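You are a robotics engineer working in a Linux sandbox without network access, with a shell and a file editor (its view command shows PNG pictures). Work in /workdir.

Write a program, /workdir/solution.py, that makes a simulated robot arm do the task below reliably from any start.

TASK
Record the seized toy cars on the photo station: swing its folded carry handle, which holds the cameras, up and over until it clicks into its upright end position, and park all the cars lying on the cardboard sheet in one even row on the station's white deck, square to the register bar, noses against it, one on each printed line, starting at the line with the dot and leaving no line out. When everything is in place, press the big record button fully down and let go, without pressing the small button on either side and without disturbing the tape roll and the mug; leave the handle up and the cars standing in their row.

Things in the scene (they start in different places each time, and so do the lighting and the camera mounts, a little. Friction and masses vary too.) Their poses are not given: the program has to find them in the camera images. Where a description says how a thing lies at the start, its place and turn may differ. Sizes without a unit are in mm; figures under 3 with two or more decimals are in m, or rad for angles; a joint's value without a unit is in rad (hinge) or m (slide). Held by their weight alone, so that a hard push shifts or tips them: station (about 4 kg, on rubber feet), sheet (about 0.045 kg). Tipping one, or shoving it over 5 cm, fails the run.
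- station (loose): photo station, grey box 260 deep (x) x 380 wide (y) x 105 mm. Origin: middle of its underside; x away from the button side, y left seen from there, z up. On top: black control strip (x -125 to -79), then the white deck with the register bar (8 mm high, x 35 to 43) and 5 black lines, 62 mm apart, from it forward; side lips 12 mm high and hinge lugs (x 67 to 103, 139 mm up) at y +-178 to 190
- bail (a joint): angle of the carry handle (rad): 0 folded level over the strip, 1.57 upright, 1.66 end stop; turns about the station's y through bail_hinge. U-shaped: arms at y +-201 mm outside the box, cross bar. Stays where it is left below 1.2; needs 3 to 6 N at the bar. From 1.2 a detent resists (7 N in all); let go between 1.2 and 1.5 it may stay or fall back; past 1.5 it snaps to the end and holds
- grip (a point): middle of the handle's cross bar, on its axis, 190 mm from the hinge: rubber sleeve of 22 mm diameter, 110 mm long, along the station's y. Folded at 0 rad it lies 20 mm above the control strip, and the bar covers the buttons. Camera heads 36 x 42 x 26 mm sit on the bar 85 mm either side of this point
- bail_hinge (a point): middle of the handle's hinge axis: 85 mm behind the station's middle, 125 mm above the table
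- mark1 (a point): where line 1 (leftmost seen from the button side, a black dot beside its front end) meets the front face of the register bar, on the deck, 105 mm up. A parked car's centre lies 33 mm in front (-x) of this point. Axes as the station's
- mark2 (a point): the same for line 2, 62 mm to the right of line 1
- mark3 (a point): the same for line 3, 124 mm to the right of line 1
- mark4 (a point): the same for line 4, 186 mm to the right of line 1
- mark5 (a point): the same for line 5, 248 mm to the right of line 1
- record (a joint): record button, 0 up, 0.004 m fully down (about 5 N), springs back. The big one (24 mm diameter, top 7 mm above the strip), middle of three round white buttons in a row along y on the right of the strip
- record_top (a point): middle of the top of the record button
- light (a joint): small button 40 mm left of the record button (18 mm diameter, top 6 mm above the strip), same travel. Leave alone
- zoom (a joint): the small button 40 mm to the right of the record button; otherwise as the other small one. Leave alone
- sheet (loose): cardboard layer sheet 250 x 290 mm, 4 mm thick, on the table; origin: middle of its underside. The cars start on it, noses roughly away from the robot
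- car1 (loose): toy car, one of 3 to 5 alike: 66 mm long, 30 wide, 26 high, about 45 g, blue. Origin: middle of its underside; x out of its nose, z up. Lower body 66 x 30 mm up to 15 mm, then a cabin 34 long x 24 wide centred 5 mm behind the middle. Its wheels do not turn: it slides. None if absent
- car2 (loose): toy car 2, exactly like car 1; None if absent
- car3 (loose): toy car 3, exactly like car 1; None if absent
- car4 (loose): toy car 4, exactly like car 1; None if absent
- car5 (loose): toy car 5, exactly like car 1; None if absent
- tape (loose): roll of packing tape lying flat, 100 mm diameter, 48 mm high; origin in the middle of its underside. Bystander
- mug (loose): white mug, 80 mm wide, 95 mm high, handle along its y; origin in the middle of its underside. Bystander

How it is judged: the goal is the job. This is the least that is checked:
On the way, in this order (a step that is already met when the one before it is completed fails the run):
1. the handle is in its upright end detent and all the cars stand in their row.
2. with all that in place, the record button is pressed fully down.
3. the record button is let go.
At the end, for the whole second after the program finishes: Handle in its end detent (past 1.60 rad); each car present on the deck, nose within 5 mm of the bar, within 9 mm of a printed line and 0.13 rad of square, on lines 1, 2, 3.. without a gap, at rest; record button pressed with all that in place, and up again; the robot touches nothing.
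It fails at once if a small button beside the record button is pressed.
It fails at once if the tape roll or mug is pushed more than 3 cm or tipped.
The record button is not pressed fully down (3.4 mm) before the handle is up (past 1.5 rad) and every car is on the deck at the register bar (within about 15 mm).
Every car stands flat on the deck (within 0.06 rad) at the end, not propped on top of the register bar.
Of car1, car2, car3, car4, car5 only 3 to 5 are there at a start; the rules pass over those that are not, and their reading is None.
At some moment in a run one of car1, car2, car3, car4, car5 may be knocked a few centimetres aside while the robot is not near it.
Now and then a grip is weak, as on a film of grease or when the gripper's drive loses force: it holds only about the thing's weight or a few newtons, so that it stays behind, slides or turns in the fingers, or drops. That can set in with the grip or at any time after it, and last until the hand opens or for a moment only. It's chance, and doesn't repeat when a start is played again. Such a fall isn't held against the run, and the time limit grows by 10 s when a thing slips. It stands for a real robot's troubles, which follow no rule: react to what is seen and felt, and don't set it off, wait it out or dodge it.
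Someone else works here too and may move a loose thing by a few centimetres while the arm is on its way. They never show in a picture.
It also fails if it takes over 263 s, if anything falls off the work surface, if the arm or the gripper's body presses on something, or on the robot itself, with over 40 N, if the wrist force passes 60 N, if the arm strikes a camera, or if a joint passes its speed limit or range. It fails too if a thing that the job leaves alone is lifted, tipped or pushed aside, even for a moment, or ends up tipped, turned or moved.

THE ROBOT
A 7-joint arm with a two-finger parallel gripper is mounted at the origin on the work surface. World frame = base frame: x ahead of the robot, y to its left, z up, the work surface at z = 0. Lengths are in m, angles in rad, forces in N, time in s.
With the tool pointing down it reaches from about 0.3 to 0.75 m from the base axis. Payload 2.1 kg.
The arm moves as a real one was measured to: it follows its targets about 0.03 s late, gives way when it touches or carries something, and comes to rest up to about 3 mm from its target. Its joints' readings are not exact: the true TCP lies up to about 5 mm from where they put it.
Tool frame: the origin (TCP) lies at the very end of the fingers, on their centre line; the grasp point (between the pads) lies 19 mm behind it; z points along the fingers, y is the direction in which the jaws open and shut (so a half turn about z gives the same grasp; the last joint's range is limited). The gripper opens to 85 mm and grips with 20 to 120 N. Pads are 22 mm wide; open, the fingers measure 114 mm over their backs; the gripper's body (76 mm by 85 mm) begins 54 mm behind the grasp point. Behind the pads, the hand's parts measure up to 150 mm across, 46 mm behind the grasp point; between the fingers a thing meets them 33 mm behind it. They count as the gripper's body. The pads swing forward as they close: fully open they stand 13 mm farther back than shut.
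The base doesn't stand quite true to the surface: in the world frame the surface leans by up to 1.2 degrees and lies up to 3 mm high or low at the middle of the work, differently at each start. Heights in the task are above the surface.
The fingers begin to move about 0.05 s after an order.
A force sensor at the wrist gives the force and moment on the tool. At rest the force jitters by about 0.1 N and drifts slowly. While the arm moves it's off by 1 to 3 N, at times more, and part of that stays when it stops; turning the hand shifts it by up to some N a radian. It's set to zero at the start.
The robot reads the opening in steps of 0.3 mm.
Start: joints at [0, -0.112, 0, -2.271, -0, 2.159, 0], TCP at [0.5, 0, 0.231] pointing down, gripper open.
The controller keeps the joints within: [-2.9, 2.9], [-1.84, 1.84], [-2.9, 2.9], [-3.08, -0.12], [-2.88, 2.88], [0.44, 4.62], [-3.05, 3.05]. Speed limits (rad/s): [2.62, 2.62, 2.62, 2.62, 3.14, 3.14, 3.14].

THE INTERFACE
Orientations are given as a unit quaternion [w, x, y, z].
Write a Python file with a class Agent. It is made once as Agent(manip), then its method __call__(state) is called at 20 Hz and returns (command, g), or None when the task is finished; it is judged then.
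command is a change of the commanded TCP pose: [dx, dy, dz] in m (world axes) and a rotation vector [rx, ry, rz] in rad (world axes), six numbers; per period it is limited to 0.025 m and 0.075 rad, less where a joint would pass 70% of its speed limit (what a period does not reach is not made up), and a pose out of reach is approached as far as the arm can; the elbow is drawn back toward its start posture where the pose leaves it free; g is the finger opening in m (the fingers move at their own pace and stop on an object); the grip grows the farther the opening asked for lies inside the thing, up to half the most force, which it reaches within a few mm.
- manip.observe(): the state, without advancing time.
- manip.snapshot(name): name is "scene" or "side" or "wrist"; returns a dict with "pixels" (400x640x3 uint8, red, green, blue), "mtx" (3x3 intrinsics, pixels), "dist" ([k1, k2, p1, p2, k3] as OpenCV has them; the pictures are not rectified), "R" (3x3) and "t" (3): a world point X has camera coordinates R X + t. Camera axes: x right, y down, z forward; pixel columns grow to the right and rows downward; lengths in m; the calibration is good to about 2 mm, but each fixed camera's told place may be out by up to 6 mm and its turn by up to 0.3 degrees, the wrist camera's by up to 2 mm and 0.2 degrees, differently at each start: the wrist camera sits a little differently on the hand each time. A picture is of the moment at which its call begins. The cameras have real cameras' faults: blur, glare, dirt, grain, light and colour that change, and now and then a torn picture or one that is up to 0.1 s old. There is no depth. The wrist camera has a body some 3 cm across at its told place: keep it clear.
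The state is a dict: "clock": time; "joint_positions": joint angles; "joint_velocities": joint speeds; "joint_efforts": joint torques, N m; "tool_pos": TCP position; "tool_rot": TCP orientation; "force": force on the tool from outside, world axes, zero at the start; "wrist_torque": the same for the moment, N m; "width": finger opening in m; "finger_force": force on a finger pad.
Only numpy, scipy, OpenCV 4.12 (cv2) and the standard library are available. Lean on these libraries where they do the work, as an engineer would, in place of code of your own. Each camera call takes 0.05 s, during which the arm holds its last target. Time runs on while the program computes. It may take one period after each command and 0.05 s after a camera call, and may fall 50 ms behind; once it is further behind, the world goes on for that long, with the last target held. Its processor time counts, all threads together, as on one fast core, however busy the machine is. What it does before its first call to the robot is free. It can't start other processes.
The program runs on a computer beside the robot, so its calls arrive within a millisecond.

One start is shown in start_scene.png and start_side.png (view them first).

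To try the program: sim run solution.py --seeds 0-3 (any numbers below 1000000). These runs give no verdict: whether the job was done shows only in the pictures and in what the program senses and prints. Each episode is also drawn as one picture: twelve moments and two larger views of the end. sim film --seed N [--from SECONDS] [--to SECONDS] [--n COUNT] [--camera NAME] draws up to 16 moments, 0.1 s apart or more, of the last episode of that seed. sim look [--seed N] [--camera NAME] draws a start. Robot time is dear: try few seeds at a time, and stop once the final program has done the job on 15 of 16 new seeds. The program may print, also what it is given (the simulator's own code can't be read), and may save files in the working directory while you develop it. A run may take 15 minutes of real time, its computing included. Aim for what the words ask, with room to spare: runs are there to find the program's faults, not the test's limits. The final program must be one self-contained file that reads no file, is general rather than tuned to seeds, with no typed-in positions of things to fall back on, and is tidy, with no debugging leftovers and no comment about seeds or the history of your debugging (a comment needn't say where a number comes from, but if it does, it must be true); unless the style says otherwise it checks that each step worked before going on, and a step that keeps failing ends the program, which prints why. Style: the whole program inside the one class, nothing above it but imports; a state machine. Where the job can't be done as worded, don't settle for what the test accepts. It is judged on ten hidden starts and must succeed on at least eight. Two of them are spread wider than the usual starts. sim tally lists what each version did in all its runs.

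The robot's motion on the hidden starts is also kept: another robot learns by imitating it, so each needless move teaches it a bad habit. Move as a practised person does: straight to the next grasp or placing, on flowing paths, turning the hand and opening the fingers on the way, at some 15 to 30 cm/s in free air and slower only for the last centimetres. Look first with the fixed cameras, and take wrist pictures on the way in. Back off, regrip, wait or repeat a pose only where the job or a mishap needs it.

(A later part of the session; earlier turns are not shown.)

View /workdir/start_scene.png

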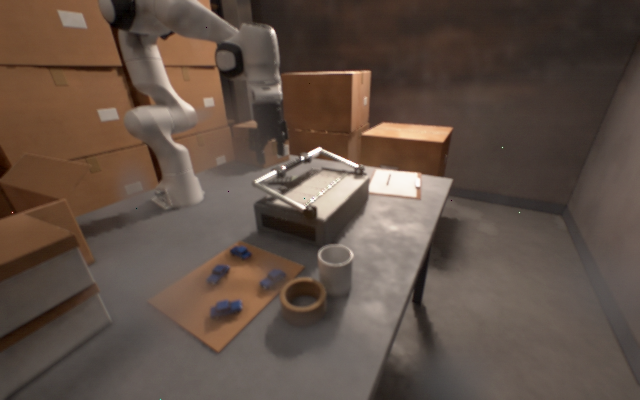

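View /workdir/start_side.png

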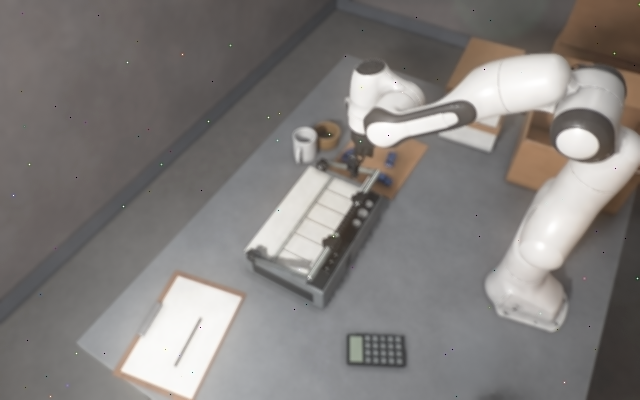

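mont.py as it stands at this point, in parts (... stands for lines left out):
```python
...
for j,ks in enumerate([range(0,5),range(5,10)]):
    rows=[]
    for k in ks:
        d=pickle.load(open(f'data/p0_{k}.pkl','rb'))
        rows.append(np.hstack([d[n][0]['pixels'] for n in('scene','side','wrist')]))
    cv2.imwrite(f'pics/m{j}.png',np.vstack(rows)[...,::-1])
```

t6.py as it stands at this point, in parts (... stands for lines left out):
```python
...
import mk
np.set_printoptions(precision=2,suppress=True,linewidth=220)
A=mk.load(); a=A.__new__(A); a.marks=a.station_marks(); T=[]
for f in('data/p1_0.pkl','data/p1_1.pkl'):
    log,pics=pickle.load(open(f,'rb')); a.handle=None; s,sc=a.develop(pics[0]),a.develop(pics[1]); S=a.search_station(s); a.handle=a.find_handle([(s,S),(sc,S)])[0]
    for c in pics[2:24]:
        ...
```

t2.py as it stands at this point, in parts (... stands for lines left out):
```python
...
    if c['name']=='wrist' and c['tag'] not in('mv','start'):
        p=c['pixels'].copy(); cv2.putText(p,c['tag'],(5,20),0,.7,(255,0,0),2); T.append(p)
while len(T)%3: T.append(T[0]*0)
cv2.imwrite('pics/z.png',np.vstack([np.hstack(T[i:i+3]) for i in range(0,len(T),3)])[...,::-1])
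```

```bash
cd /workdir; python3 - <<'E'
s=open('src/a_head.py').read()
s=s.replace("    DT = 0.05\n","""    DT = 0.05
    SPEED, TURN_SPEED = 0.28, 1.35
    RAMP = 0.3  # seconds from rest to full speed
    GATE = 0.035  # the hand stays this far from its goal until the pictures agree on it
    STIFFNESS = 2300.0  # of the arm in contact, N/m
    TIME_LIMIT = 255.0
""")
s=s.replace("    HANDLE_UP = 1.66\n","    HANDLE_UP = 1.66\n    HANDLE_ANGLES = np.arange(0.0, 1.72, 0.01)\n")
s=s.replace("    CAR_PARTS = (","    CAR_HALF = np.array([0.033, 0.015, 0.013])\n    CAR_PARTS = (")
s=s.replace("((-0.0185, 0.0075), (-0.0115","((-0.019, 0.0058), (-0.0115").replace("((-0.022, 0.012), (-0.0115, 0.0115), (0.015, 0.0245), 0.4,","((-0.0235, 0.0115), (-0.0113, 0.0113), (0.015, 0.0245), 0.55,")
s=s.rstrip()+'''
    # The body and the roof as their blue outlines appear, a little inside their rounded edges.
    CAR_OUTLINE = (
        ((-0.0322, 0.0322), (-0.014, 0.014), (0.0045, 0.0143)),
        ((-0.0187, 0.0055), (-0.011, 0.011), (0.0235, 0.0255)),
    )
    NOSE_GAP = 0.004  # a car is lowered this far short of the bar and then slid up to it
    HOVER = 0.004  # and its touchdown is felt for from this height

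'''
open('src/a_head.py','w').write(s)
s=open('src/f_cars.py').read()
s=s.replace("""for part in (self.CAR_PARTS[0], self.CAR_PARTS[2]):
            box, axes = np.array(part[:3]), np.eye(3)""","""axes = np.eye(3)
        for box in np.array(self.CAR_OUTLINE):""").replace("0.0008 * out[rim]","0.0017 * out[rim]").replace("        n = 26\n","        n = 22\n")
s=s.replace('''    def blue_blobs(self, shot):
        """The pixels of each patch that is much bluer than the picture's greys."""''','''    def blue_blobs(self, shot, known, margin):
        """The pixels of each patch that is much bluer than the picture's greys and is none of the known cars."""''')
s=s.replace('''        gap = 9 if''','''        corners = self.CAR_MIDDLE + (self.CAR_HALF + margin) * (2 * np.array(list(np.ndindex(2, 2, 2))) - 1)
        for car in known:
            cv2.fillConvexPoly(mask, cv2.convexHull(self.project(shot, self.apply(car, corners)).astype(np.int32)), 0)
        gap = 9 if''')
s=s.replace('''        height = 0.015 if roll % 2 else 0.013
''','''        height = self.CAR_HALF[1 if roll % 2 else 2]
''')
i=s.index('    def fit_car(')
s=s[:i]+'''    def window(self, shot, middle):
        return self.project(shot, middle), 0.043 * shot["mtx"][0, 0] / ((middle - shot["eye"]) @ shot["R"][2])

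    def fit_resting(self, shot, middle, yaw, roll, ground, on_deck):
        """Fits the outline of a resting car; off the deck, its size in a close picture also tells the ground's height."""
        height = 0.0002 if on_deck or np.linalg.norm(middle - shot["eye"]) > self.CLOSE else 0.01
        freedom = (0.02, height, 0.02, 1e-5, 0.5, 1e-5) if roll % 2 else (0.02, 0.02, height, 1e-5, 1e-5, 0.5)
        frame, share = self.fit_outline(shot, self.resting(middle, yaw, roll, ground), freedom)
        middle = self.apply(frame, self.CAR_MIDDLE)
        return {"frame": frame, "middle": middle, "yaw": self.heading(frame), "roll": roll, "share": share,
                "ground": middle[2] - self.CAR_HALF[1 if roll % 2 else 2], "on_deck": on_deck}

    def identify(self, shot, middle, yaw, ground, on_deck):
        """Fits a car near a point both ways round and in each roll; the fits come best first."""
        window, fits = self.window(shot, middle), []
        for roll in range(4):
            if roll == 1 and not self.mishap and max(fit["share"] for fit in fits) > 0.75:
                break
            for turn in (0, np.pi):
                fits.append(self.fit_resting(shot, middle, yaw + turn, roll, ground, on_deck))
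                fits[-1]["mismatch"] = self.mismatch(shot, fits[-1]["frame"], window)
        return sorted(fits, key=lambda fit: fit["mismatch"])

    def deck_height(self, station, point):
        return self.apply(station, [*self.apply(np.linalg.inv(station), point)[:2], self.DECK])[2]

    def footprints(self, shot, blob, station):
        """Where a blue patch lies: (middle, direction, ground, on deck, size in cars) for each car it holds."""
        rays, eye = self.rays(shot, blob[::max(len(blob) // 400, 1)]), shot["eye"]
        if rays[:, 2].max() > -0.1:
            return []
        points = eye + rays * (station[2, 3] + self.DECK + 0.016 - eye[2]) / rays[:, 2:]
        on_deck = bool(np.all(abs(self.apply(np.linalg.inv(station), points.mean(0))[:2]) < [0.135, 0.19]))
        ground = self.deck_height(station, points.mean(0)) if on_deck else self.floor
        points = eye + rays * (ground + 0.016 - eye[2]) / rays[:, 2:]
        size = len(blob) * ((points.mean(0) - eye) @ shot["R"][2] / shot["mtx"][0, 0]) ** 2 / 0.0019
        parts = [points]
        if size > 1.6 and "hand" in shot:
            offset = points[:, :2] - points[:, :2].mean(0)
            sides = [offset @ [np.cos(a), np.sin(a)] > 0 for a in np.arange(0, np.pi, 0.2)]
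            side = min(sides, key=lambda s: sum(abs(np.sqrt(np.linalg.eigvalsh(np.cov(offset[m].T))) - [0.01, 0.019]).sum()
                                                for m in (s, ~s)))
            parts = [points[side], points[~side]]
        axes = [np.linalg.eigh(np.cov(part[:, :2].T))[1][:, 1] for part in parts]
        return [(part.mean(0), np.arctan2(axis[1], axis[0]), ground, on_deck, size / len(parts))
                for part, axis in zip(parts, axes)]

    def exposure(self, shot, frame):
        """The share of a car that the picture can show, given its borders, the hand and the scenery."""
        points = self.apply(frame, self.edges[0][::6])
        shown = self.in_view(shot, self.project(shot, points)[None])[0]
        if shown.any():
            sight = points[:, None] + np.linspace(0.08, 0.9, 24)[:, None] * (shot["eye"] - points[:, None])
            shown &= self.scenery_distance(sight).min(1) > 0
        return shown.mean()

    def new_car(self, middle, ground, on_deck):
        """The record of a car that has been sighted but not yet measured."""
        car = {"frame": self.resting(middle, 0.0, 0, ground), "middle": middle, "yaw": 0.0, "roll": 0, "ground": ground,
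               "on_deck": on_deck, "measured": False, "steady": False, "certainty": 0.0, "misses": 0, "slot": None,
               "doubts": 0, "seen": -1.0, "range": 1.0, "grasps": 0}
        self.cars.append(car)
        return car

    def sight_cars(self, shot):
        """Notes the blue things in a fixed camera's picture that no known car explains."""
        for blob in self.blue_blobs(shot, [car["frame"] for car in self.cars], 0.015):
            for middle, _, ground, on_deck, size in self.footprints(shot, blob, self.station):
                taken = [car["middle"] for car in self.cars] + self.empty
                if (0.2 < size < 3 and middle[0] > 0.1 and 0.22 < np.hypot(*middle[:2]) < 0.85
                        and all(np.linalg.norm(middle - other) > 0.04 for other in taken)):
                    self.new_car(middle, ground, on_deck)

    def see_cars(self, shot, station):
        """Follows the known cars in a wrist picture, then takes in those that are new or have been moved."""
        known, missing, effort = [], [], 0
        if self.held is not None:
            known.append(shot["tool"] @ self.held["in_hand"])
        for car in sorted(self.cars, key=lambda car: car is not self.target):
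            exposure = self.exposure(shot, car["frame"])
            fit = None
            if car["measured"] and exposure > 0.7 and (station is not None or not car["on_deck"]):
                ground = self.deck_height(station, car["middle"]) if car["on_deck"] else car["ground"]
                fit = self.fit_resting(shot, car["middle"], car["yaw"], car["roll"], ground, car["on_deck"])
            if fit is not None and fit["share"] > 0.7:
                if car["certainty"] < (1.2 if car is self.target else 0.8) and effort < 2:
                    effort += 1
                    fit = self.weigh(car, self.identify(shot, fit["middle"], fit["yaw"], ground, car["on_deck"]))
                self.update_car(car, fit, shot, station)
                known.append(car["frame"])
            elif exposure > 0.7 and (station is not None or not car["on_deck"]):
                missing.append(car)
            elif car["measured"]:
                known.append(car["frame"])
        unexplained = []
        for blob in self.blue_blobs(shot, known, 0.002):
            for middle, yaw, ground, on_deck, size in self.footprints(shot, blob, self.station if station is None else station):
                if size < 0.2 or size > 2:
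                    continue
                near = [car for car in self.cars if car["seen"] != shot["time"] and car["on_deck"] == on_deck
                        and np.linalg.norm(car["middle"] - middle) < (0.08 if any(car is m for m in missing) else 0.035)]
                car = min(near, key=lambda car: np.linalg.norm(car["middle"] - middle), default=None)
                fits = []
                if (station is not None or not on_deck) and self.exposure(shot, self.resting(middle, yaw, 0, ground)) > 0.85:
                    fits = self.identify(shot, middle, yaw, ground, on_deck)
                if fits and fits[0]["share"] > 0.55:
                    car = car or self.new_car(middle, ground, on_deck)
                    self.update_car(car, self.weigh(car, fits), shot, station)
                else:
                    unexplained.append(middle)
                    if car is None and size > 0.4 and all(np.linalg.norm(c["middle"] - middle) > 0.045 for c in self.cars):
                        self.new_car(middle, ground, on_deck)
        for car in missing:
            if car["seen"] != shot["time"]:
                car["steady"] = False
                car["misses"] += 0.1 if any(np.linalg.norm(car["middle"] - m) < 0.03 for m in unexplained) else 1
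                if car["misses"] >= 2:
                    self.forget(car)
                    if not car["measured"]:
                        self.empty.append(car["middle"])

    def forget(self, car):
        self.cars = [other for other in self.cars if other is not car]

    def weigh(self, car, fits):
        """Adds one picture's evidence on which way a car lies to the earlier evidence; returns the fit to believe."""
        same = [fit for fit in fits if car["measured"] and fit["roll"] == car["roll"]
                and abs(self.wrap(fit["yaw"] - car["yaw"])) < 0.4 and np.linalg.norm(fit["middle"] - car["middle"]) < 0.02]
        if same:
            rival = next(fit for fit in fits if fit is not same[0])
            car["certainty"] += rival["mismatch"] - same[0]["mismatch"]
            if car["certainty"] >= 0:
                return same[0]
            car["certainty"] = min(-car["certainty"], fits[1]["mismatch"] - fits[0]["mismatch"])
        else:
            car["certainty"] = fits[1]["mismatch"] - fits[0]["mismatch"]
        return fits[0]

    def update_car(self, car, fit, shot, station):
        """Stores a fit. A car is steady when two pictures running agree, and it takes two to change its slot."""
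        distance = np.linalg.norm(fit["middle"] - shot["eye"])
        car["steady"] = (car["measured"] and car["roll"] == fit["roll"] and abs(self.wrap(fit["yaw"] - car["yaw"])) < 0.1
                         and np.linalg.norm(fit["middle"] - car["middle"]) < (0.005 if distance < self.CLOSE else 0.012))
        car.update(fit, measured=True, misses=0, seen=shot["time"], range=distance)
        slot = None
        if car["on_deck"]:
            place = np.linalg.inv(station) @ car["frame"]
            nearest = int(np.argmin(abs(self.LINES - place[1, 3])))
            errors = abs(np.array([place[0, 3] + self.CAR_HALF[0] - self.BAR_FACE, place[1, 3] - self.LINES[nearest], self.heading(place)]))
            self.note('deck', nearest, (place[0, 3] + 0.033 - self.BAR_FACE) * 1e3, (place[1, 3] - self.LINES[nearest]) * 1e3, self.heading(place), 'range', distance, 'share', fit['share'], level=2)  # DEV
            slack = 2 if distance > 0.4 and car["slot"] is not None else 1
            if car["roll"] == 0 and np.all(errors < slack * np.array([0.0035, 0.0065, 0.09])):
                slot = nearest
        elif car["steady"] and distance < self.CLOSE:
            self.floor += 0.4 * (car["ground"] - self.floor)
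        car["doubts"] = 0 if slot == car["slot"] else car["doubts"] + 1
        if car["doubts"] >= 2:
            car["slot"], car["doubts"] = slot, 0

    def see_held_car(self, shot):
        """Measures how the car sits in the fingers, trying slipped and turned poses if it is not as it was."""
        before = shot["tool"] @ self.held["in_hand"]
        freedom = (0.005, 0.003, 0.002, 0.01, 0.03, 0.1)
        best, share = self.fit_outline(shot, before, freedom)
        if share < 0.7:
            pivot = np.array([0.0, 0.0, 0.01])
            fits = [self.fit_outline(shot, before @ self.frame(pivot - [0, 0, sag], (0, pitch, 0)) @ self.frame(-pivot),
                                     (0.01, 0.003, 0.004, 0.01, 0.2, 0.1))
                    for pitch, sag in ((0, 0.008), (0.35, 0), (-0.35, 0), (0.75, 0), (-0.75, 0), (1.2, 0), (-1.2, 0))]
            window = self.window(shot, self.apply(before, self.CAR_MIDDLE))
            fits = [fit for fit in fits + [(best, share)] if fit[1] > 0.5]
            if not fits:
                return
            best, share = min(fits, key=lambda fit: self.mismatch(shot, fit[0], window))
        self.held["in_hand"] = np.linalg.inv(shot["tool"]) @ best
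        self.note('in hand', self.held["in_hand"][:3, 3] * 1e3, 'change', Rotation.from_matrix((np.linalg.inv(before) @ best)[:3, :3]).as_rotvec(), 'share', share, level=2)  # DEV

'''
open('src/f_cars.py','w').write(s)
s=open('src/a_head.py').read()
s=s.replace("    STIFFNESS","    CLOSE = 0.29  # a wrist picture from within this range is a close one\n    STIFFNESS")
open('src/a_head.py','w').write(s)

s=open('src/e_station.py').read()
i=s.index('    def find_handle'); j=s.index('    def find_ring')
s=s[:i]+'''    def see_station(self, shot):
        """Fits the station in a wrist picture and believes the fit once the picture before agrees with it."""
        station = self.fit_station(shot, self.station)
        self.station_steady = False
        if station is None:
            return None
        row = np.array([[0, 0.1, self.DECK], [0, -0.1, self.DECK]])
        self.station_steady = abs(self.apply(station, row) - self.apply(self.last_station, row)).max() < 0.004
        self.last_station = station
        if self.station_steady:
            self.station = station
        if not self.handle_up:
            near = abs(self.HANDLE_ANGLES - self.handle) < 0.12
            match = self.handle_match(shot, station, self.HANDLE_ANGLES[near])
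            self.handle_votes[near] += match - match.min()
            self.handle = self.HANDLE_ANGLES[self.handle_votes.argmax()]
        return station

    def see_handle(self, shots, station):
        """Reads the handle's angle from the fixed cameras' pictures."""
        votes = sum(self.handle_match(shot, station, self.HANDLE_ANGLES) for shot in shots)
        self.handle_votes = 1.5 * gaussian_filter1d(votes, 2.0)
        self.handle = self.HANDLE_ANGLES[self.handle_votes.argmax()]
        self.handle_up = self.handle > 1.54
        self.note('handle seen at', self.handle, votes.max())  # DEV
        if self.handle_up:
            self.handle = self.HANDLE_UP

'''+s[j:]
s=s.replace("def find_ring(self, shots, radius, height):","def find_ring(self, shots, channel, radius, height):").replace('self.rectify(shot, shot["light"], xs, ys, height)','self.rectify(shot, shot[channel], xs, ys, height)')
s=s.replace("""        cell = 0.002
        xs, ys = np.arange(0.2, 0.95, cell), np.arange(-0.7, 0.7, cell)
        u, v = np.mgrid[-32:33, -32:33] * cell""","""        cell = 0.003
        xs, ys = np.arange(0.2, 0.95, cell), np.arange(-0.7, 0.7, cell)
        u, v = np.mgrid[-20:21, -20:21] * cell""").replace("(0, 0), 1.0)\n            gx","(0, 0), 0.7)\n            gx").replace("0.015 ** 2","0.02 ** 2").replace("np.ones((7, 7))","np.ones((5, 5))").replace("score = 1.0\n","score = 0.0\n").replace("score.max() - 1","score.max()")
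s=s.replace("""        return station if enough else None""","""        buttons = (good & (point[:, 2] > self.DECK)).sum() >= 10
        return station if enough or buttons else None""")
open('src/e_station.py','w').write(s)

s=open('src/d_geom.py').read()
s=s.replace('''    # ------------------------------------------------------------------ pictures
''','''    def tool_frame(self, pose):
        return self.frame(pose[:3], (*pose[3:5], 0)) @ self.frame(rotvec=(0, 0, pose[5])) @ np.diag([1.0, -1, -1, 1])

    def hand_pose(self, tool):
        """The hand pose of a tool frame, with its yaw kept within the last joint's range."""
        axis = np.cross([0, 0, -1], tool[:3, 2])
        lean = axis * np.arccos(np.clip(-tool[2, 2], -1, 1)) / max(np.linalg.norm(axis), 1e-9)
        bearing = np.arctan2(tool[1, 3], tool[0, 3])
        twist = self.wrap(self.heading(self.frame(rotvec=-lean) @ tool) - bearing)
        return np.r_[tool[:3, 3], lean[:2], bearing + np.clip(twist, -self.TWIST, self.TWIST)]

    @staticmethod
    def pad_setback(opening):
        """How far the fingertips stand behind the TCP at an opening."""
        return 0.0569 - np.sqrt(0.05715 ** 2 - (opening / 2 - 0.0055) ** 2)

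    # ------------------------------------------------------------------ pictures
''')
s=s.replace('''    def develop(self, shot):
        """Adds what the fits need to a snapshot: the camera's place, log brightness and blueness."""
''','''    def picture(self, camera):
        """A snapshot with what the fits need: the camera's place, log brightness, blueness and the hand's shape."""
        sensed = self.manip.observe()
        shot = dict(self.manip.snapshot(camera), time=sensed["clock"], tool=self.sensed_frame(sensed))
        self.keep(camera, shot, sensed)  # DEV
''').replace('''        return shot

''','''        if camera == "wrist":
            shot["hand"] = np.zeros_like(shot["light"])
            for *centre, radius in self.finger_spheres(sensed["width"]):
                centre = self.apply(shot["tool"], centre)
                size = radius * shot["mtx"][0, 0] / ((centre - shot["eye"]) @ shot["R"][2])
                cv2.circle(shot["hand"], self.project(shot, centre).astype(int).tolist(), int(1.1 * size), 1.0, -1)
        return shot

    def look(self):
        """Takes a wrist picture and brings the station, the held car and the other cars up to date."""
        shot = self.picture("wrist")
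        deck = self.in_view(shot, self.project(shot, self.apply(self.station, self.marks[:, :3]))[None])
        station = self.see_station(shot) if deck.sum() > 15 and shot["eye"][2] > 0.2 else None
        if self.held is not None:
            self.see_held_car(shot)
        self.see_cars(shot, station)
        self.looked = shot["time"]
        self.report(shot, station)  # DEV

''',1)
open('src/d_geom.py','w').write(s)
s=open('src/a_head.py').read()
s=s.replace("    RAMP","    TWIST = 3.0  # how far the hand may yaw either way from the arm's bearing\n    RAMP")
open('src/a_head.py','w').write(s)
E
cat > src/b_states.py <<'E'
    def __init__(self, manip):
        cv2.setNumThreads(1)
        self.manip = manip
        self.marks, self.planes, self.edges = self.station_marks(), self.car_planes(), self.car_edges()
        self.state, self.running, self.failures = "survey", None, {}

        self.sensed = self.tool = self.aim = None
        self.stride = np.zeros(6)
        self.opening = 0.085

        self.station = self.last_station = None
        self.station_steady = False
        self.handle = self.handle_votes = None
        self.handle_up = False
        self.bystanders = []
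        self.floor = 0.004
        self.yard = None  # the middle of where the cars started
        self.cars, self.empty = [], []  # the cars not in the hand, and sightings that proved false
        self.fleet = 0  # how many cars there are at least
        self.target = self.grasp = self.held = self.berth = None
        self.looked = -1.0
        self.mishap = self.recorded = False

    def __call__(self, state):
        self.sensed, self.tool = state, self.sensed_frame(state)
        if self.aim is None:
            self.aim = self.hand_pose(self.tool)
        if self.state is not None and state["clock"] > self.TIME_LIMIT:
            self.state = self.give_up("the time is up")
        self.trace()  # DEV
        while self.state is not None:
            self.running = self.running or getattr(self, self.state)()
            try:
                return next(self.running), self.opening
            except StopIteration as finished:
                self.state, self.running = finished.value, None
                self.note('->', self.state)  # DEV
        self.dump()  # DEV
        return None

    def sensed_frame(self, sensed):
        return self.frame(sensed["tool_pos"], Rotation.from_quat(sensed["tool_rot"], scalar_first=True).as_rotvec())

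    def give_up(self, reason):
        print(f"Giving up at {self.sensed['clock']:.1f} s: {reason}.")

    def retry(self, state, reason, limit=4):
        """The state to try again in, or None once the same thing has gone wrong too often."""
        self.failures[reason] = self.failures.get(reason, 0) + 1
        if self.failures[reason] > limit:
            return self.give_up(f"{reason}, {limit + 1} times")
        print(f"{self.sensed['clock']:.1f} s: {reason}; trying again.")
        return state

    # ------------------------------------------------------------------ states: the handle

    def survey(self):
        """Finds the station, its handle, the bystanders and the cars before moving."""
        yield from self.brake()
        fixed = [self.picture("side"), self.picture("scene")]
        self.station = self.last_station = self.search_station(fixed[0])
        self.see_handle(fixed, self.station)
        if not self.bystanders:
            self.bystanders = [(self.find_ring(fixed, "light", 0.038, 0.095), 0.05, 0.095),
                               (self.find_ring(fixed, "blue", 0.05, 0.048), 0.052, 0.048)]
        self.see_cars(self.picture("wrist"), None)
        for shot in fixed:
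            self.sight_cars(shot)
        if not self.cars:
            return self.retry("survey", "no car is in sight")
        if self.yard is None:
            self.yard = np.median([car["middle"] for car in self.cars], 0)
        self.note('station', self.station[:3, 3], self.heading(self.station), self.bystanders, [c['middle'] for c in self.cars])  # DEV
        return "choose" if self.handle_up else "reach_handle"

    def handle_pose(self, angle, depth):
        """The hand on the handle's sleeve, which lies `depth` up the pads; it leans away from the robot as the handle rises."""
        lean = -0.45 * np.clip(angle / 1.2, 0, 1) ** 2
        tool = self.frame(self.grip_point(angle), (0, lean, 0)) @ self.tool_frame([0, 0, 0, 0, 0, -np.pi / 2])
        return self.hand_pose(self.station @ tool @ self.frame((0, 0, depth)))

    def handle_depth(self):
        """As deep a grasp as the control strip under the handle allows."""
        return min(0.0145 + self.HANDLE_RADIUS * np.sin(self.handle), 0.024)

    def reach_handle(self):
        self.target = None
        outcome = yield from self.travel(lambda: self.handle_pose(self.handle, self.handle_depth()), 0.056,
                                         ready=lambda: self.station_steady)
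        if outcome == "changed":
            return self.retry("reach_handle", "the handle is not where it was")
        if outcome != "arrived":
            yield from self.back_off()
            return self.retry("survey", f"the way to the handle ended {outcome}")
        yield from self.close(0.0205)
        if not 0.017 < self.sensed["width"] < 0.027 or self.sensed["finger_force"] < 2:
            yield from self.release(0.056)
            yield from self.back_off()
            return self.retry("survey", "the fingers missed the handle")
        return "swing_handle"

    def swing_handle(self):
        """Carries the bar along its arc into the detent, yielding to forces across the arc."""
        angle, depth, rate, slack = self.handle, self.handle_depth(), 0.0, 0
        rest, give, end = self.sensed["force"].copy(), np.zeros(3), self.HANDLE_UP - 0.03
        while angle < end and slack < 4:
            rate = min(rate + 0.12, 1.0, np.sqrt(4 * (end - angle)) + 0.1)
            angle = min(angle + rate * self.DT, end)
            force = self.sensed["force"] - rest
            tangent = self.station[:3, :3] @ [np.sin(angle), 0, np.cos(angle)]
            across = force - (force @ tangent) * tangent
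            give += 0.2 * across * max(1 - 4 / (np.linalg.norm(across) + 1e-9), 0) / self.STIFFNESS
            self.note('swing', angle, self.station[:3, :3].T @ force, 'tan', force @ tangent, 'give', give * 1e3, self.sensed['width'] * 1e3, self.sensed['finger_force'], level=2)  # DEV
            if abs(force @ tangent) > 25:
                break
            slack = slack + 1 if self.sensed["finger_force"] < 1 and self.sensed["width"] < 0.0212 else 0
            yield self.command(self.handle_pose(angle, depth) + np.r_[give, 0, 0, 0], free=False)
        yield from self.release(0.05)
        self.see_handle([self.picture("side"), self.picture("scene")], self.station)
        if self.handle_up:
            return "choose"
        yield from self.back_off()
        return self.retry("survey", "the handle did not reach its detent")

    # ------------------------------------------------------------------ states: the cars

    def parked(self, car):
        return car["slot"] is not None and car["slot"] < self.car_count()

    def car_count(self):
        return min(max(len(self.cars) + (self.held is not None), self.fleet), len(self.LINES))

    def choose(self):
        """Picks the next car and grasp; with none left over, goes on to check the row."""
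        self.fleet = max(self.fleet, sum(car["slot"] is not None for car in self.cars))
        if all(map(self.parked, self.cars)):
            for camera in ("side", "scene"):
                self.sight_cars(self.picture(camera))
        loose = [car for car in self.cars if not self.parked(car)]
        if not loose:
            return "inspect" if len(self.cars) >= max(self.fleet, 3) else "search"
        self.target, self.grasp = self.best_grasp([car for car in loose if car["measured"]])
        if self.target is not None:
            return "reach_car"
        self.target = next((car for car in loose if not car["measured"]), loose[0])
        if self.target["measured"]:
            return self.retry("view_car", "no car can be grasped where it lies", 2)
        return "view_car"
        yield

    def view_car(self):
        """Heads for a view of a car that has only been sighted, until a wrist picture has measured it."""
        car, since = self.target, self.looked
        view = self.view_pose(car["middle"])
        outcome = yield from self.travel(lambda: view if self.knows(car) and not (car["steady"] and self.looked > since) else None,
                                         self.opening, ready=lambda: False, gate=0.0, run_in=0.0)
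        if outcome == "changed":
            return "choose"
        if not car["measured"]:
            self.forget(car)
            self.empty.append(car["middle"])
        return self.retry("choose", "a sighted car could not be made out")

    def search(self):
        """Looks over the places where a missing car may lie hidden from the fixed cameras."""
        places = [self.yard] + [self.apply(self.station, [x, y, 0]) for x, y in ((0, -0.26), (-0.17, 0), (-0.03, 0), (0, 0.26))]
        count = len(self.cars)
        for place in places:
            view = self.view_pose(place + [0, 0, 0.08])
            yield from self.travel(lambda: view if len(self.cars) <= count else None, self.opening, run_in=0.0)
            self.look()
            if len(self.cars) > count:
                return "choose"
        self.empty = []
        return self.retry("choose", "a car is missing", 1)

    def knows(self, car):
        return any(car is other for other in self.cars)

    def reach_car(self):
        car, grasp = self.target, self.grasp
        pose, roll = self.grasp_pose(car, grasp), car["roll"]

        def goal():
            nonlocal pose
            if not self.knows(car) or self.parked(car) or car["roll"] != roll:
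                return None
            if car["steady"]:
                new = self.grasp_pose(car, grasp)
                if abs(self.wrap(new[5] - pose[5])) < 0.3:
                    new[5] = np.clip(pose[5] + self.wrap(new[5] - pose[5]), *(np.arctan2(new[1], new[0]) + np.array([-1, 1]) * self.TWIST))
                pose = new
            return pose if self.clearance(pose, grasp["opening"]).min() > grasp["room"] - 0.004 else None

        outcome = yield from self.travel(goal, grasp["opening"], ready=lambda: (
            car["steady"] and car["seen"] == self.looked and car["range"] < self.CLOSE and car["certainty"] > 0.3))
        if outcome == "changed":
            return self.retry("choose", "the car is not as it was", 15)
        if outcome == "unseen" and car["measured"] and car["misses"] < 1:
            car["certainty"] += 0.3
            outcome = yield from self.travel(lambda: self.grasp_pose(car, grasp), grasp["opening"], look=False)
        if outcome != "arrived":
            yield from self.back_off()
            car["grasps"] += 1
            return self.retry("choose", f"the way to a car ended {outcome}", 6)
        return "grip_car"

    def grip_car(self):
        car, size = self.target, self.grasp["size"]
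        car["grasps"] += 1
        yield from self.close(size - 0.016)
        self.note('grip', self.sensed['width'] * 1e3, self.sensed['finger_force'], self.sensed['force'], 'q7', self.sensed['joint_positions'][6], 'err', (self.hand_pose(self.tool) - self.aim) * 1e3, 'ground', car['ground'] * 1e3)  # DEV
        if not -0.009 < self.sensed["width"] - size < 0.009:
            yield from self.release(self.grasp["opening"])
            yield from self.back_off()
            self.look()
            return self.retry("choose", "the fingers missed the car", 6)
        in_hand = np.linalg.inv(self.tool) @ car["frame"]
        in_hand[1, 3] -= self.apply(in_hand, self.CAR_MIDDLE)[1]
        if self.sensed["width"] < size + 0.001:
            in_hand = self.frame(rotvec=(0, 0, -self.wrap(4 * self.heading(in_hand)) / 4)) @ in_hand
        car.update(in_hand=in_hand, size=size)
        self.held, self.target = car, None
        self.forget(car)
        self.fleet = max(self.fleet, min(1 + sum(other["slot"] is not None for other in self.cars), len(self.LINES)))
        return "carry"

    def carry(self):
        """Takes the held car to the first free line or, if it cannot go there as it is held, to a free spot."""
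        car = self.held
        self.berth = self.best_berth(car, car["in_hand"])
        if self.berth is None:
            self.berth = {"slot": None, "roll": None, "frame": self.resting(car["middle"], car["yaw"], car["roll"], car["ground"]),
                          "room": -1.0}
            self.berth["frame"][:3, :3] = (self.tool @ car["in_hand"])[:3, :3]
        berth = self.berth

        def goal():
            pose = self.berth_pose(berth, car["in_hand"])
            return pose if self.clearance(pose, car["size"] + 0.012).min() > berth["room"] - 0.005 else None

        on_line = berth["slot"] is not None
        outcome = yield from self.travel(goal, self.opening, ready=lambda: self.station_steady or not on_line, creep=0.03)
        if outcome == "arrived":
            return "set_down"
        if outcome == "dropped":
            return "find_dropped"
        if outcome != "changed":
            yield from self.back_off()
        if outcome == "unseen":
            self.station = self.last_station = self.search_station(self.picture("side"))
        return self.retry("carry", f"the way with a car ended {outcome}", 8)

    def set_down(self):
        """Lowers the car until it touches, slides it up to the bar if it is on a line, and lets go."""
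        car, slot = self.held, self.berth["slot"]
        up, forward = self.station[:3, 2], self.station[:3, 0]
        rest = self.sensed["force"].copy()
        touched = yield from self.feel(-up, 0.025, self.HOVER + 0.014, 2.5)
        self.note('touch', touched, self.sensed['force'] - rest, 'car z', (np.linalg.inv(self.station) @ self.tool @ car['in_hand'])[:3, 3] * 1e3)  # DEV
        if slot is not None:
            start, rest_x = self.aim[:3] @ forward, rest @ forward
            while self.aim[:3] @ forward - start < self.NOSE_GAP + 0.0035 and rest_x - self.sensed["force"] @ forward < 4:
                lift = np.clip(0.4 * ((self.sensed["force"] - rest) @ up - 0.5) / self.STIFFNESS, -0.0002, 0.001)
                yield self.command(self.aim + np.r_[0.0012 * forward + lift * up, 0, 0, 0], free=False)
                self.note('slide', self.sensed['force'] - rest, (np.linalg.inv(self.station) @ self.tool @ car['in_hand'])[:3, 3] * 1e3, level=2)  # DEV
        frame = self.tool @ car["in_hand"]
        middle = self.apply(frame, self.CAR_MIDDLE)
        ground = self.deck_height(self.station, middle) if slot is not None else self.floor
        roll = int(round(np.arctan2(frame[2, 1], frame[2, 2]) / (np.pi / 2))) % 4
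        yield from self.release(self.sensed["width"] + 0.014)
        self.held = None
        car.update(frame=self.resting(middle, self.heading(frame), roll, ground), middle=middle, yaw=self.heading(frame), roll=roll,
                   ground=ground, on_deck=slot is not None, slot=slot, steady=False, doubts=0, certainty=0.0 if slot is None else 0.6)
        self.cars.append(car)
        self.recorded = False
        if car["grasps"] > 7:
            return self.give_up("one car will not stay in its place")
        return "choose"

    def find_dropped(self):
        """Stops and looks for a car that has left the fingers."""
        self.held, self.mishap = None, True
        count = len(self.cars)
        yield from self.brake()
        self.opening = 0.048
        view = self.view_pose(np.r_[self.aim[:2], self.floor if self.scenery_distance(np.r_[self.aim[:2], 0.05]) > 0 else self.DECK])
        view[3:] = self.aim[3:]
        view[2] = max(view[2] - 0.04, self.aim[2] + 0.01)
        yield from self.travel(lambda: view, self.opening, look=False, run_in=0.0)
        for _ in range(3):
            self.look()
            if len(self.cars) > count and self.cars[-1]["steady"]:
                break
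            yield self.command(self.aim)
        if len(self.cars) <= count:
            for camera in ("side", "scene"):
                self.sight_cars(self.picture(camera))
        return self.retry("choose", "a car slipped out of the fingers", 8)

    # ------------------------------------------------------------------ states: the record button

    def inspect(self):
        """Rises until the wrist camera has the whole row in view, and checks every car and the handle."""
        last = self.LINES[len(self.cars) - 1]
        y = 0.5 * (last + self.BUTTON[1]) + 0.04
        height = max(0.07, (self.LINES[0] + 0.075 - y) / 0.8 - 0.135)
        view = self.hand_pose(self.station @ self.tool_frame([-0.03, y, self.DECK + height, 0, 0, 0]))
        self.target = None
        outcome = yield from self.travel(lambda: view, 0.0, look=False, run_in=0.0)
        for _ in range(6):
            self.look()
            if not all(map(self.parked, self.cars)) or len(self.cars) < self.fleet:
                return self.retry("choose", "the row is not in order", 6)
            if all(car["seen"] == self.looked and car["doubts"] == 0 for car in self.cars):
                break
            yield self.command(self.aim)
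        else:
            return self.retry("survey", f"the row could not be checked ({outcome})")
        if self.recorded:
            print(f"Done at {self.sensed['clock']:.1f} s: handle up, {len(self.cars)} cars in their row, record pressed.")
            return None
        return "press"

    def press(self):
        """Presses the record button with the closed fingertips until it bottoms out."""
        outcome = yield from self.travel(lambda: self.hand_pose(self.station @ self.tool_frame([*self.BUTTON + [0, 0, 0.004], 0, 0, 0])),
                                         0.0, ready=lambda: self.station_steady, creep=0.025)
        if outcome != "arrived":
            yield from self.back_off()
            return self.retry("inspect", f"the way to the button ended {outcome}")
        up, rest = self.station[:3, 2], self.sensed["force"].copy()
        heights, forces = [], []
        for _ in range(25):
            heights.append(self.tool[:3, 3] @ up)
            forces.append((self.sensed["force"] - rest) @ up)
            self.note('press', self.apply(np.linalg.inv(self.station), self.tool[:3, 3]) * 1e3, forces[-1], level=2)  # DEV
            if min(forces[-2:]) > 10:
                break
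            yield self.command(self.aim - np.r_[0.0012 * up, 0, 0, 0], free=False)
        first = next((k for k, force in enumerate(forces) if force > 1.2), 0)
        self.recorded = min(forces[-2:]) > 10 and heights[max(first - 1, 0)] - heights[-1] > 0.0025
        return "inspect" if self.recorded else self.retry("inspect", "the button did not go down", 2)

E
cat > src/c_motion.py <<'E'
    # ------------------------------------------------------------------ choosing grasps and places

    def grasp_pose(self, car, grasp):
        """The hand around a car's lower body, its fingertips a few millimetres above the ground when closed."""
        tilt = grasp["tilt"]
        tool = (self.frame(self.apply(car["frame"], [grasp["slide"] - 0.0015, 0, 0.009]), (0, 0, car["yaw"] + grasp["turn"]))
                @ self.tool_frame([0, 0, 0, 0, -tilt, 0]))
        tip = car["ground"] + 0.0035 + 0.011 * abs(np.sin(tilt))
        reach = min((tool[2, 3] - tip) / np.cos(tilt), 0.012) + self.pad_setback(grasp["size"])
        return self.hand_pose(tool @ self.frame((0, 0, reach)))

    def best_grasp(self, cars):
        """The cheapest car and grasp for which the hand has room and the car has somewhere to go.

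        The usual grasp is across the body from behind, leaning back a little to keep the wrist off the raised
        handle. Cars that are hemmed in or overturned are taken by their ends or at a tilt and set down again.
        """
        options = []
        for car in cars:
            base = 0.3 * car["grasps"] - 1.5 * car["on_deck"] - 0.3 * (car is self.target) + 0.3 * (car["certainty"] < 0.3)
            for turn, tilt, slide, gap in np.ndindex(4, 5, 3, 2):
                lengthwise = turn % 2 == 1
                if (lengthwise and slide) or (car["roll"] and not lengthwise and (slide or tilt)):
                    continue
                size = 0.066 if lengthwise else 0.026 if car["roll"] % 2 else 0.03
                cost = base + 1.0 * gap + 1.5 * bool(slide)
                if car["roll"]:
                    cost += (9, 9, 9, 3, 3)[tilt] + 6 * (not lengthwise)
                else:
                    cost += (0, 2, 2, 4, 4)[tilt] + 5 * bool(turn)
                options.append((cost, car, {
                    "turn": turn * np.pi / 2, "tilt": (0.1, 0.4, -0.35, 0.78, -0.78)[tilt], "slide": (0, 0.014, -0.014)[slide],
                    "size": size, "opening": size + (0.009 if gap else 0.014 if car["on_deck"] or lengthwise else 0.018)}))
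        options.sort(key=lambda option: option[0])
        for need in (0.0005, -0.004):
            chosen = []
            for cost, car, grasp in options:
                if chosen and cost > chosen[0][1] + 0.9:
                    break
                self.target, pose = car, self.grasp_pose(car, grasp)
                grasp["room"] = min(self.clearance(pose, grasp["opening"]).min(), 0.001)
                if grasp["room"] > need and self.within_reach(pose):
                    berth = self.best_berth(dict(car, size=grasp["size"]), np.linalg.inv(self.tool_frame(pose)) @ car["frame"])
                    if berth is not None:
                        effort = 0.12 * abs(pose[5] - self.aim[5]) + 0.8 * np.linalg.norm(pose[:2] - self.aim[:2])
                        chosen.append((cost + effort + berth["cost"], cost + berth["cost"], car, grasp))
                        chosen.sort(key=lambda option: option[0])
            if chosen:
                return chosen[0][2:]
        return None, None

    def within_reach(self, pose):
        """Whether the wrist can get to a pose; tilted poses keep well off the last joint's limits."""
        wrist = self.apply(self.tool_frame(pose), [0, 0, -0.28])
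        lean, twist = np.hypot(*pose[3:5]), abs(pose[5] - np.arctan2(pose[1], pose[0]))
        return (lean < 0.85 and (lean < 0.2 or twist < 2.5) and np.hypot(*wrist[:2]) > 0.24
                and np.linalg.norm(wrist - [0, 0, 0.333]) < 0.79)

    def berth_pose(self, berth, in_hand):
        """The hand's pose when the held car hovers over a berth."""
        frame = berth["frame"]
        if berth["slot"] is not None:
            frame = self.station @ self.frame((self.BAR_FACE - self.CAR_HALF[0] - self.NOSE_GAP, self.LINES[berth["slot"]], self.DECK))
        return self.hand_pose(self.frame((0, 0, self.HOVER)) @ frame @ np.linalg.inv(in_hand))

    def best_berth(self, car, in_hand):
        """Where a car held in this way should go: a free line, or else open ground, more upright if possible."""
        def usable(berth):
            pose = self.berth_pose(berth, in_hand)
            berth["room"] = min(self.clearance(pose, car["size"] + 0.012, in_hand).min(), 0.001)
            return berth["room"] > -0.003 and self.within_reach(pose)

        if in_hand[0, 0] > 0.6 and in_hand[2, 2] < -0.6:
            for slot in range(self.car_count()):
                berth = {"slot": slot, "frame": None, "cost": 0.0}
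                if usable(berth):
                    return berth
        spots = self.yard + np.mgrid[-0.15:0.151:0.03, -0.15:0.151:0.03, 0:1].reshape(3, -1).T
        spots = np.vstack([car["middle"], spots])
        spots[:, 2] = self.floor + 0.03
        room = np.minimum(self.scenery_distance(spots) - 0.04, self.car_distance(spots))
        away = np.linalg.norm(spots - car["middle"], axis=1) + 2 * np.maximum(np.linalg.norm(spots - self.yard, axis=1) - 0.1, 0)
        for roll in {0: (0,), 1: (0, 1), 2: (1, 3, 2), 3: (0, 3)}[car["roll"]]:
            for spot in spots[np.argsort(away + 20 * np.maximum(0.06 - room, 0))[:2]]:
                for turn in (0, 0.8, -0.8, 1.6, -1.6, 3.1):
                    berth = {"slot": None, "frame": self.resting(spot, car["yaw"] + turn, roll, self.floor),
                             "cost": 8.0 if roll == car["roll"] and (roll or not car["on_deck"]) else 1.0}
                    if usable(berth):
                        return berth
        return None

    def view_pose(self, point):
        """A pose from which the wrist camera has a point in plain view, as near the present yaw as there is room for."""
        poses = [self.hand_pose(self.frame(point, (0, 0, self.aim[5] + turn)) @ self.tool_frame([back, 0, rise, 0, -tilt, 0]))
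                 for back, rise, tilt in ((0.0, 0.13, 0.0), (0.0, 0.2, 0.0), (-0.1, 0.16, 0.3))
                 for turn in (0, 0.8, -0.8, 1.6, -1.6, 2.4, -2.4)]

        def merit(pose):
            eye = self.apply(self.tool_frame(pose), self.CAMERA)
            clear = self.scenery_distance(np.linspace(point + [0, 0, 0.005], eye, 20)).min() > 0
            return min(self.clearance(pose, 0.05).min(), 0.015) - 0.02 * (not clear) - 0.05 * (not self.within_reach(pose))

        return max(poses, key=merit)

    # ------------------------------------------------------------------ clearance

    def finger_spheres(self, opening):
        """The fingers and their linkages as spheres (x, y, z, radius) in the tool frame."""
        half, back = opening / 2, self.pad_setback(opening)
        spheres = [(x, half + 0.0075, -back - z, 0.0075) for x in (-0.004, 0.004) for z in (0.008, 0.02, 0.032)]
        spheres += [(0, half + 0.013, -back - 0.043, 0.013), (0, half + 0.018, -back - 0.054, 0.016),
                    (0, 0.5 * half + 0.036, -0.076, 0.016), (0, 0.052, -0.097, 0.017), (0, 0.6 * half + 0.008, -0.075, 0.017)]
        return np.vstack([spheres, np.array(spheres) * [1, -1, 1, 1]])

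    def clearance(self, poses, opening, in_hand=None):
        """For each pose, how far the hand, the wrist and the held car stay from everything else."""
        spheres = [self.finger_spheres(opening), self.WRIST_SPHERES]
        if in_hand is None and self.held is not None:
            in_hand = self.held["in_hand"]
        if in_hand is not None:
            body = [(x, y, 0.013) for x in (-0.021, 0, 0.021) for y in (-0.003, 0.003)]
            spheres.append(np.c_[self.apply(in_hand, body), np.full(len(body), 0.012)])
        spheres, poses = np.vstack(spheres), np.atleast_2d(poses)
        turns = (Rotation.from_rotvec(poses[:, 3:] * [1, 1, 0]) * Rotation.from_rotvec(poses[:, 3:] * [0, 0, 1])).as_matrix()
        points = poses[:, None, :3] + (spheres[:, :3] * [1, -1, -1]) @ turns.swapaxes(1, 2)
        distance = np.minimum(np.minimum(self.scenery_distance(points), self.car_distance(points)), points[..., 2] - self.floor + 0.008)
        return (distance - spheres[:, 3]).min(1)

    @staticmethod
    def box_distance(points, middle, half):
        outside = abs(points - middle) - half
        return np.linalg.norm(np.maximum(outside, 0), axis=-1) + np.minimum(outside.max(-1), 0)

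    def scenery_distance(self, points):
        """How far points are from the station, its handle, the mug and the tape."""
        local = self.apply(np.linalg.inv(self.station), points)
        local[..., 1] = abs(local[..., 1])
        on_handle = self.apply(np.linalg.inv(self.frame(self.HINGE, (0, self.handle, 0))), local)
        distances = [self.box_distance(local, *box) for box in self.STATION_BOXES]
        distances += [self.box_distance(on_handle, *box) for box in self.HANDLE_BOXES]
        distances += [np.maximum(np.linalg.norm(points[..., :2] - middle, axis=-1) - radius, points[..., 2] - height)
                      for middle, radius, height in self.bystanders]
        return np.min(distances, 0)

    def car_distance(self, points):
        """How far points are from the cars other than the target."""
        return np.min([np.ones(points.shape[:-1])] + [
            self.box_distance(self.apply(np.linalg.inv(car["frame"]), points), self.CAR_MIDDLE, self.CAR_HALF)
            for car in self.cars if car is not self.target], 0)

    # ------------------------------------------------------------------ moving

    def curve(self, goal, rise, swerve, run_in):
        """A smooth path of poses: out along the fingers (or on in the present direction), over, and in along the fingers."""
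        start, end = self.aim[:3], goal[:3]
        out, back = -self.tool_frame(self.aim)[:3, 2], -self.tool_frame(goal)[:3, 2]
        apart = np.linalg.norm(np.cross(end - start, back))
        speed = np.linalg.norm(self.stride[:3]) / self.DT
        if speed > 0.06:
            lead = [start + self.stride[:3] * 0.15 / self.DT]
        elif self.clearance(self.aim, self.sensed["width"])[0] < 0.025 and apart > 0.012:
            lead = [start + 0.02 * out, start + (0.06 + max(end[2] - start[2], 0) * min(0.05 / apart + 0.4, 1) + rise) * out]
        else:
            lead = []
        last = lead[-1] if lead else start
        tail = []
        if run_in:
            above = max(start[2] - end[2], 0)
            height = run_in + 0.03 + 0.55 * above + rise if apart > 0.012 else 0.0
            tail = [end + height * back, end + run_in * back] if height else [end + min(run_in, 0.5 * above) * back]
        middle = 0.5 * (last + (tail[0] if tail else end)) + swerve + [0, 0, 0.5 * rise]
        controls = np.array([start, *lead, middle, *tail, end])
        knots = np.r_[0, 0, np.linspace(0, 1, len(controls) - 1), 1, 1]
        points = BSpline(knots, controls, 2)(np.linspace(0, 1, 90))
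        along = np.r_[0, np.cumsum(np.linalg.norm(np.diff(points, axis=0), axis=1) + 1e-7)]
        first, final = min(0.025 * (len(lead) == 2), 0.2 * along[-1]), max(along[-1] - 1.3 * run_in, 0.7 * along[-1])
        share = np.clip((along - first) / (final - first), 0, 1)
        share = np.interp(share, np.linspace(0, 1, 21), np.r_[0, np.cumsum(np.minimum(np.r_[1:11, 10:0:-1], 3.5))])
        return np.c_[points, self.aim[3:] + np.outer(share / share[-1], goal[3:] - self.aim[3:])], along

    def plan(self, goal, opening, run_in):
        """The shortest of a family of curves that keeps clear of everything, with its length so far at each pose."""
        opening = self.sensed["width"] if self.held is not None else opening
        toward_robot = -self.station[:3, 0]
        rooms = self.clearance([self.aim, goal], opening) - 0.002
        best = (-np.inf,)
        for rise, swerve in ((0, 0), (0.02, 0), (0, 0.04), (0.04, 0), (0.02, 0.08), (0.05, 0.05), (0.08, 0), (0.05, 0.14),
                             (0.1, 0.1), (0.14, 0), (0.14, 0.2)):
            path, along = self.curve(goal, rise, swerve * toward_robot, run_in)
            need = np.minimum(0.018, np.minimum(rooms[0] + 0.15 * np.maximum(along - 0.03, 0),
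                                                rooms[1] + 0.15 * np.maximum(along[-1] - along - 0.03, 0)))
            slack = (self.clearance(path[::2], opening) - need[::2]).min()
            if slack > best[0] + 0.001:
                best = (slack, path, along)
                self.dbg = (rise, swerve)  # DEV
            if slack >= 0:
                break
        self.note('plan', self.dbg, 'slack', best[0] * 1e3, 'len', best[2][-1], 'rooms', rooms * 1e3, 'goal', goal)  # DEV
        return best[1:]

    def timetable(self, path, along, run_in):
        """When each pose is reached at full pace: slower in bends, while turning and over the last centimetres."""
        steps, lengths = np.diff(path, axis=0), np.diff(along)
        bend = np.linalg.norm(np.gradient(steps[:, :3] / lengths[:, None], axis=0), axis=1) / lengths
        speed = np.minimum(self.SPEED, np.sqrt(1.2 / (bend + 1e-6)))
        if run_in:
            speed = np.minimum(speed, 0.05 + 2.6 * (along[-1] - along[1:]))
        speed = np.minimum(speed, self.TURN_SPEED * lengths / (np.linalg.norm(steps[:, 3:], axis=1) + 1e-9))
        speed = np.sqrt((speed ** 2 + 2 * 0.9 * abs(along[1:, None] - along[1:])).min(1))
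        return np.r_[0, np.cumsum(lengths / speed)]

    def travel(self, goal, opening, ready=None, look=True, run_in=0.045, gate=GATE, creep=0.0):
        """Moves to goal(), which wrist pictures taken on the way may shift, and says how that ended.

        The hand passes the gate only when ready() holds after a close picture. The outcome is "arrived", "changed"
        (the goal is void or far off), "unseen" (never ready), "bumped" or "dropped".
        """
        planned = goal()
        if planned is None:
            return "changed"
        path, along = self.plan(planned, opening, run_in)
        times = self.timetable(path, along, run_in)
        gate_time = np.interp(along[-1] - gate, along, times)
        first_speed = np.interp(self.DT, times, along) / self.DT
        rate = min(np.linalg.norm(self.stride[:3]) / self.DT / first_speed, 1.0)
        clock, waited, last_look = 0.0, 0.0, self.sensed["clock"] - 0.35
        shift, wanted, force = np.zeros(6), np.zeros(6), self.sensed["force"].copy()
        confirmed = ready is None
        while clock < times[-1]:
            gone = np.interp(clock, times, along)
            left = along[-1] - gone
            if gone > min(0.035, 0.5 * along[-1]) or clock >= gate_time:
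                self.opening = opening
            pause = 0.19 if left < 0.15 and not confirmed else 0.6 if left > 0.19 and gone > 0.05 else np.inf
            if look and self.sensed["clock"] - last_look > pause:
                self.look()
                last_look, new = self.looked, goal()
                if new is None or np.linalg.norm(new[:3] - planned[:3]) > 0.06 or abs(new[3:] - planned[3:]).max() > 0.5:
                    return "changed"
                wanted = new - planned
                confirmed = ready is None or (left < gate + 0.065 and ready())
            lag = (wanted - shift) / [0.007, 0.007, 0.007, 0.04, 0.04, 0.04]
            shift += (wanted - shift) * min(0.45, 1 / (np.linalg.norm(lag) + 1e-9))
            open_gate = confirmed and (np.linalg.norm(lag) < 1 or clock > gate_time)
            ahead = max((times[-1] if open_gate else gate_time) - clock, 0)
            floor = (0.8 if creep else 0.3) if open_gate else 0.0
            rate = min(1.0, rate + self.DT / self.RAMP, max(np.sqrt(2 * ahead / self.RAMP), floor))
            clock += min(rate * self.DT, ahead + 1e-9 * open_gate)
            waited += self.DT * (ahead < 1e-6)
            if waited > 1.2:
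                return "unseen"
            if not open_gate:
                clock = min(clock, times[-1] - 1e-7)
            yield self.command(np.array([np.interp(clock, times, column) for column in path.T]) + shift)
            if self.held is not None and self.sensed["width"] < self.held["size"] - 0.011:
                return "dropped"
            push = self.sensed["force"] - force
            if gone > 0.02 and np.linalg.norm(push) > (7 if left < 0.012 else 14):
                self.note('bump', push, left)  # DEV
                self.stride[:] = 0
                if left > 0.008:
                    return "bumped"
                yield self.command(self.aim + np.r_[0, 0, 0.003, 0, 0, 0], free=False)
                break
            force += 0.25 * push
        return "arrived"

    def command(self, pose, free=True):
        """The command that takes the aim to a pose; in free air it also makes up what the arm has lost on the way."""
        def difference(to, start):
            return np.r_[to[:3, 3] - start[:3, 3], cv2.Rodrigues(to[:3, :3] @ start[:3, :3].T)[0].ravel()]

        step = difference(self.tool_frame(pose), self.tool_frame(self.aim))
        if free:
            error = difference(self.tool_frame(self.aim - 0.5 * self.stride), self.tool)
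            slow = np.linalg.norm(self.stride[:3]) < 0.005
            band = np.repeat((0.0015, 0.01) if slow else (0.008, 0.04), 3)
            step += 0.25 * (error - np.clip(error, -band, band))
        self.stride, self.aim = pose - self.aim, pose
        return step

    def brake(self):
        while np.linalg.norm(self.stride) > 0.003:
            yield self.command(self.aim + 0.6 * self.stride)
        self.stride[:] = 0

    def back_off(self):
        """Withdraws a few centimetres along the fingers."""
        start, out = self.aim.copy(), np.r_[-0.05 * self.tool[:3, 2], 0, 0, 0]
        for share in np.linspace(0, np.pi, 11)[1:]:
            yield self.command(start + 0.5 * (1 - np.cos(share)) * out, free=False)

    def feel(self, direction, speed, distance, force):
        """Advances until something pushes back with the given force; returns whether it did."""
        rest = self.sensed["force"].copy()
        for _ in range(int(distance / (speed * self.DT))):
            yield self.command(self.aim + np.r_[direction * speed * self.DT, 0, 0, 0], free=False)
            if (rest - self.sensed["force"]) @ direction > force:
                return True
        return False

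    def close(self, opening):
        """Closes the fingers until they stop."""
        self.opening, widths = opening, []
        while len(widths) < 4 or (widths[-2] - widths[-1] > 0.0005 and len(widths) < 30):
            yield self.command(self.aim, free=False)
            widths.append(self.sensed["width"])

    def release(self, opening):
        """Opens the fingers until they are clear of what they held."""
        self.opening, clear = min(opening, 0.085), min(self.sensed["width"] + 0.007, opening - 0.002)
        for _ in range(20):
            yield self.command(self.aim, free=False)
            if self.sensed["width"] > clear:
                break

E
python3 - <<'E'
s=open('src/a_head.py').read()
s=s.replace('''
    # The car, in its own frame.''','''    STATION_BOXES = np.array([  # middle and half size, mirrored in y: body, lip, lug, register bar
        [(0, 0, 0.05), (0.13, 0.19, 0.052)],
        [(0.02, 0.184, 0.11), (0.105, 0.006, 0.007)],
        [(0.085, 0.195, 0.122), (0.018, 0.017, 0.017)],
        [(0.039, 0, 0.108), (0.004, 0.178, 0.005)],
    ])
    HANDLE_BOXES = np.array([  # the same from the hinge, folded: arm, cross bar, camera head with its lens
        [(-0.095, 0.201, 0), (0.1, 0.007, 0.011)],
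        [(-0.19, 0, 0), (0.01, 0.208, 0.01)],
        [(-0.186, 0.085, 0), (0.026, 0.019, 0.014)],
    ])

    # The hand, in the tool frame: its camera, and spheres round its body, the camera and the arm's wrist.
    CAMERA = np.array([-0.078, 0.024, -0.143])
    WRIST_SPHERES = np.array([
        (0, 0, -0.11, 0.047), (0, 0, -0.15, 0.047), (0, 0, -0.2, 0.052), (0, 0, -0.25, 0.056), (0, 0, -0.3, 0.06),
        (0.04, 0.06, -0.195, 0.022), (0.06, 0.04, -0.195, 0.022), (*CAMERA, 0.027),
    ])

    # The car, in its own frame.''')
open('src/a_head.py','w').write(s)
E
cat > devtail.txt <<'E'

    def note(self, *a, level=1):
        def f(x):
            if isinstance(x, (float, np.floating)): return f'{x:.3f}'
            if isinstance(x, np.ndarray): return np.array2string(x, precision=3 if abs(x).max() < 4 else 1, suppress_small=True)
            if isinstance(x, (list, tuple)): return '(' + ' '.join(map(f, x)) + ')'
            return str(x)
        self.__dict__.setdefault('lines', []).append((level, self.sensed['clock'], a, f))
    def keep(self, camera, shot, sensed):
        self.__dict__.setdefault('pics', []).append(dict(shot, name=camera, st=sensed, state=self.state))
    def report(self, shot, station):
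        import copy
        self.pics[-1].update(station=station, cars=copy.deepcopy(self.cars), held=copy.deepcopy(self.held))
        self.note('look', None if station is None else (station[:3, 3] * 1e3, self.heading(station), self.station_steady, self.handle),
                  [('T' if c is self.target else '', c['middle'] * 1e3, c['yaw'], c['roll'], c.get('share', 0.), c['certainty'], 'S' if c['steady'] else '-', c['slot']) for c in self.cars if c['seen'] == shot['time'] and c['slot'] is None], len(self.cars), level=2)
    def trace(self):
        self.__dict__.setdefault('log', []).append((self.sensed, self.aim.copy(), self.state, self.opening))
    def dump(self):
        import pickle, os
        k = len([f for f in os.listdir('runs') if f.endswith('.pkl')])
        pickle.dump((self.log, self.pics), open(f'runs/{k}.pkl', 'wb'))
        open(f'runs/{k}.txt', 'w').write(''.join(f'{lv} {t:.2f} ' + ' '.join(map(f, a)) + '\n' for lv, t, a, f in self.lines))
        print('run', k)
E
cat >> mk.py <<'E'
if __name__=='__main__':
    extra=open(sys.argv[1]).read() if len(sys.argv)>1 else ''
    open('dev.py','w').write(build()+open('devtail.txt').read()+extra)
    open('solution.py','w').write(build(False))
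E
mkdir -p runs; python3 mk.py; cat > t8.py <<'E'
# offline: survey on saved starts + hand mask overlay
from lib import *
import dev
np.set_printoptions(precision=3,suppress=True,linewidth=220)
class M:
    def __init__(s,d): s.d=d
    def observe(s): return s.d['st']
    def snapshot(s,n): return dict(s.d[n][0])
for k in range(10):
    d=pickle.load(open(f'data/p0_{k}.pkl','rb')); a=dev.Agent(M(d)); t=time.time(); c=a(d['st']); t=time.time()-t
    print(k,a.state,round(t,2),a.handle,[b[0] for b in a.bystanders],[(c['middle'][:2],round(c['yaw'],1),round(float(c['certainty']),1)) for c in a.cars]); lv,t,x,f=a.lines[-1]; print('   ',f(x))
T=[]
for c in pickle.load(open('data/p1_1.pkl','rb'))[1]:
    if c['tag'] in('c0','c3','held','shut'):
        a.manip=M({'st':c['st'],'wrist':[c]}); s=a.picture('wrist'); im=s['pixels'].copy(); im[s['hand']>0,1]+=60; T.append(im)
cv2.imwrite('pics/z.png',np.vstack([np.hstack(T[:2]),np.hstack(T[2:])])[...,::-1])
E
python3 t8.py
```

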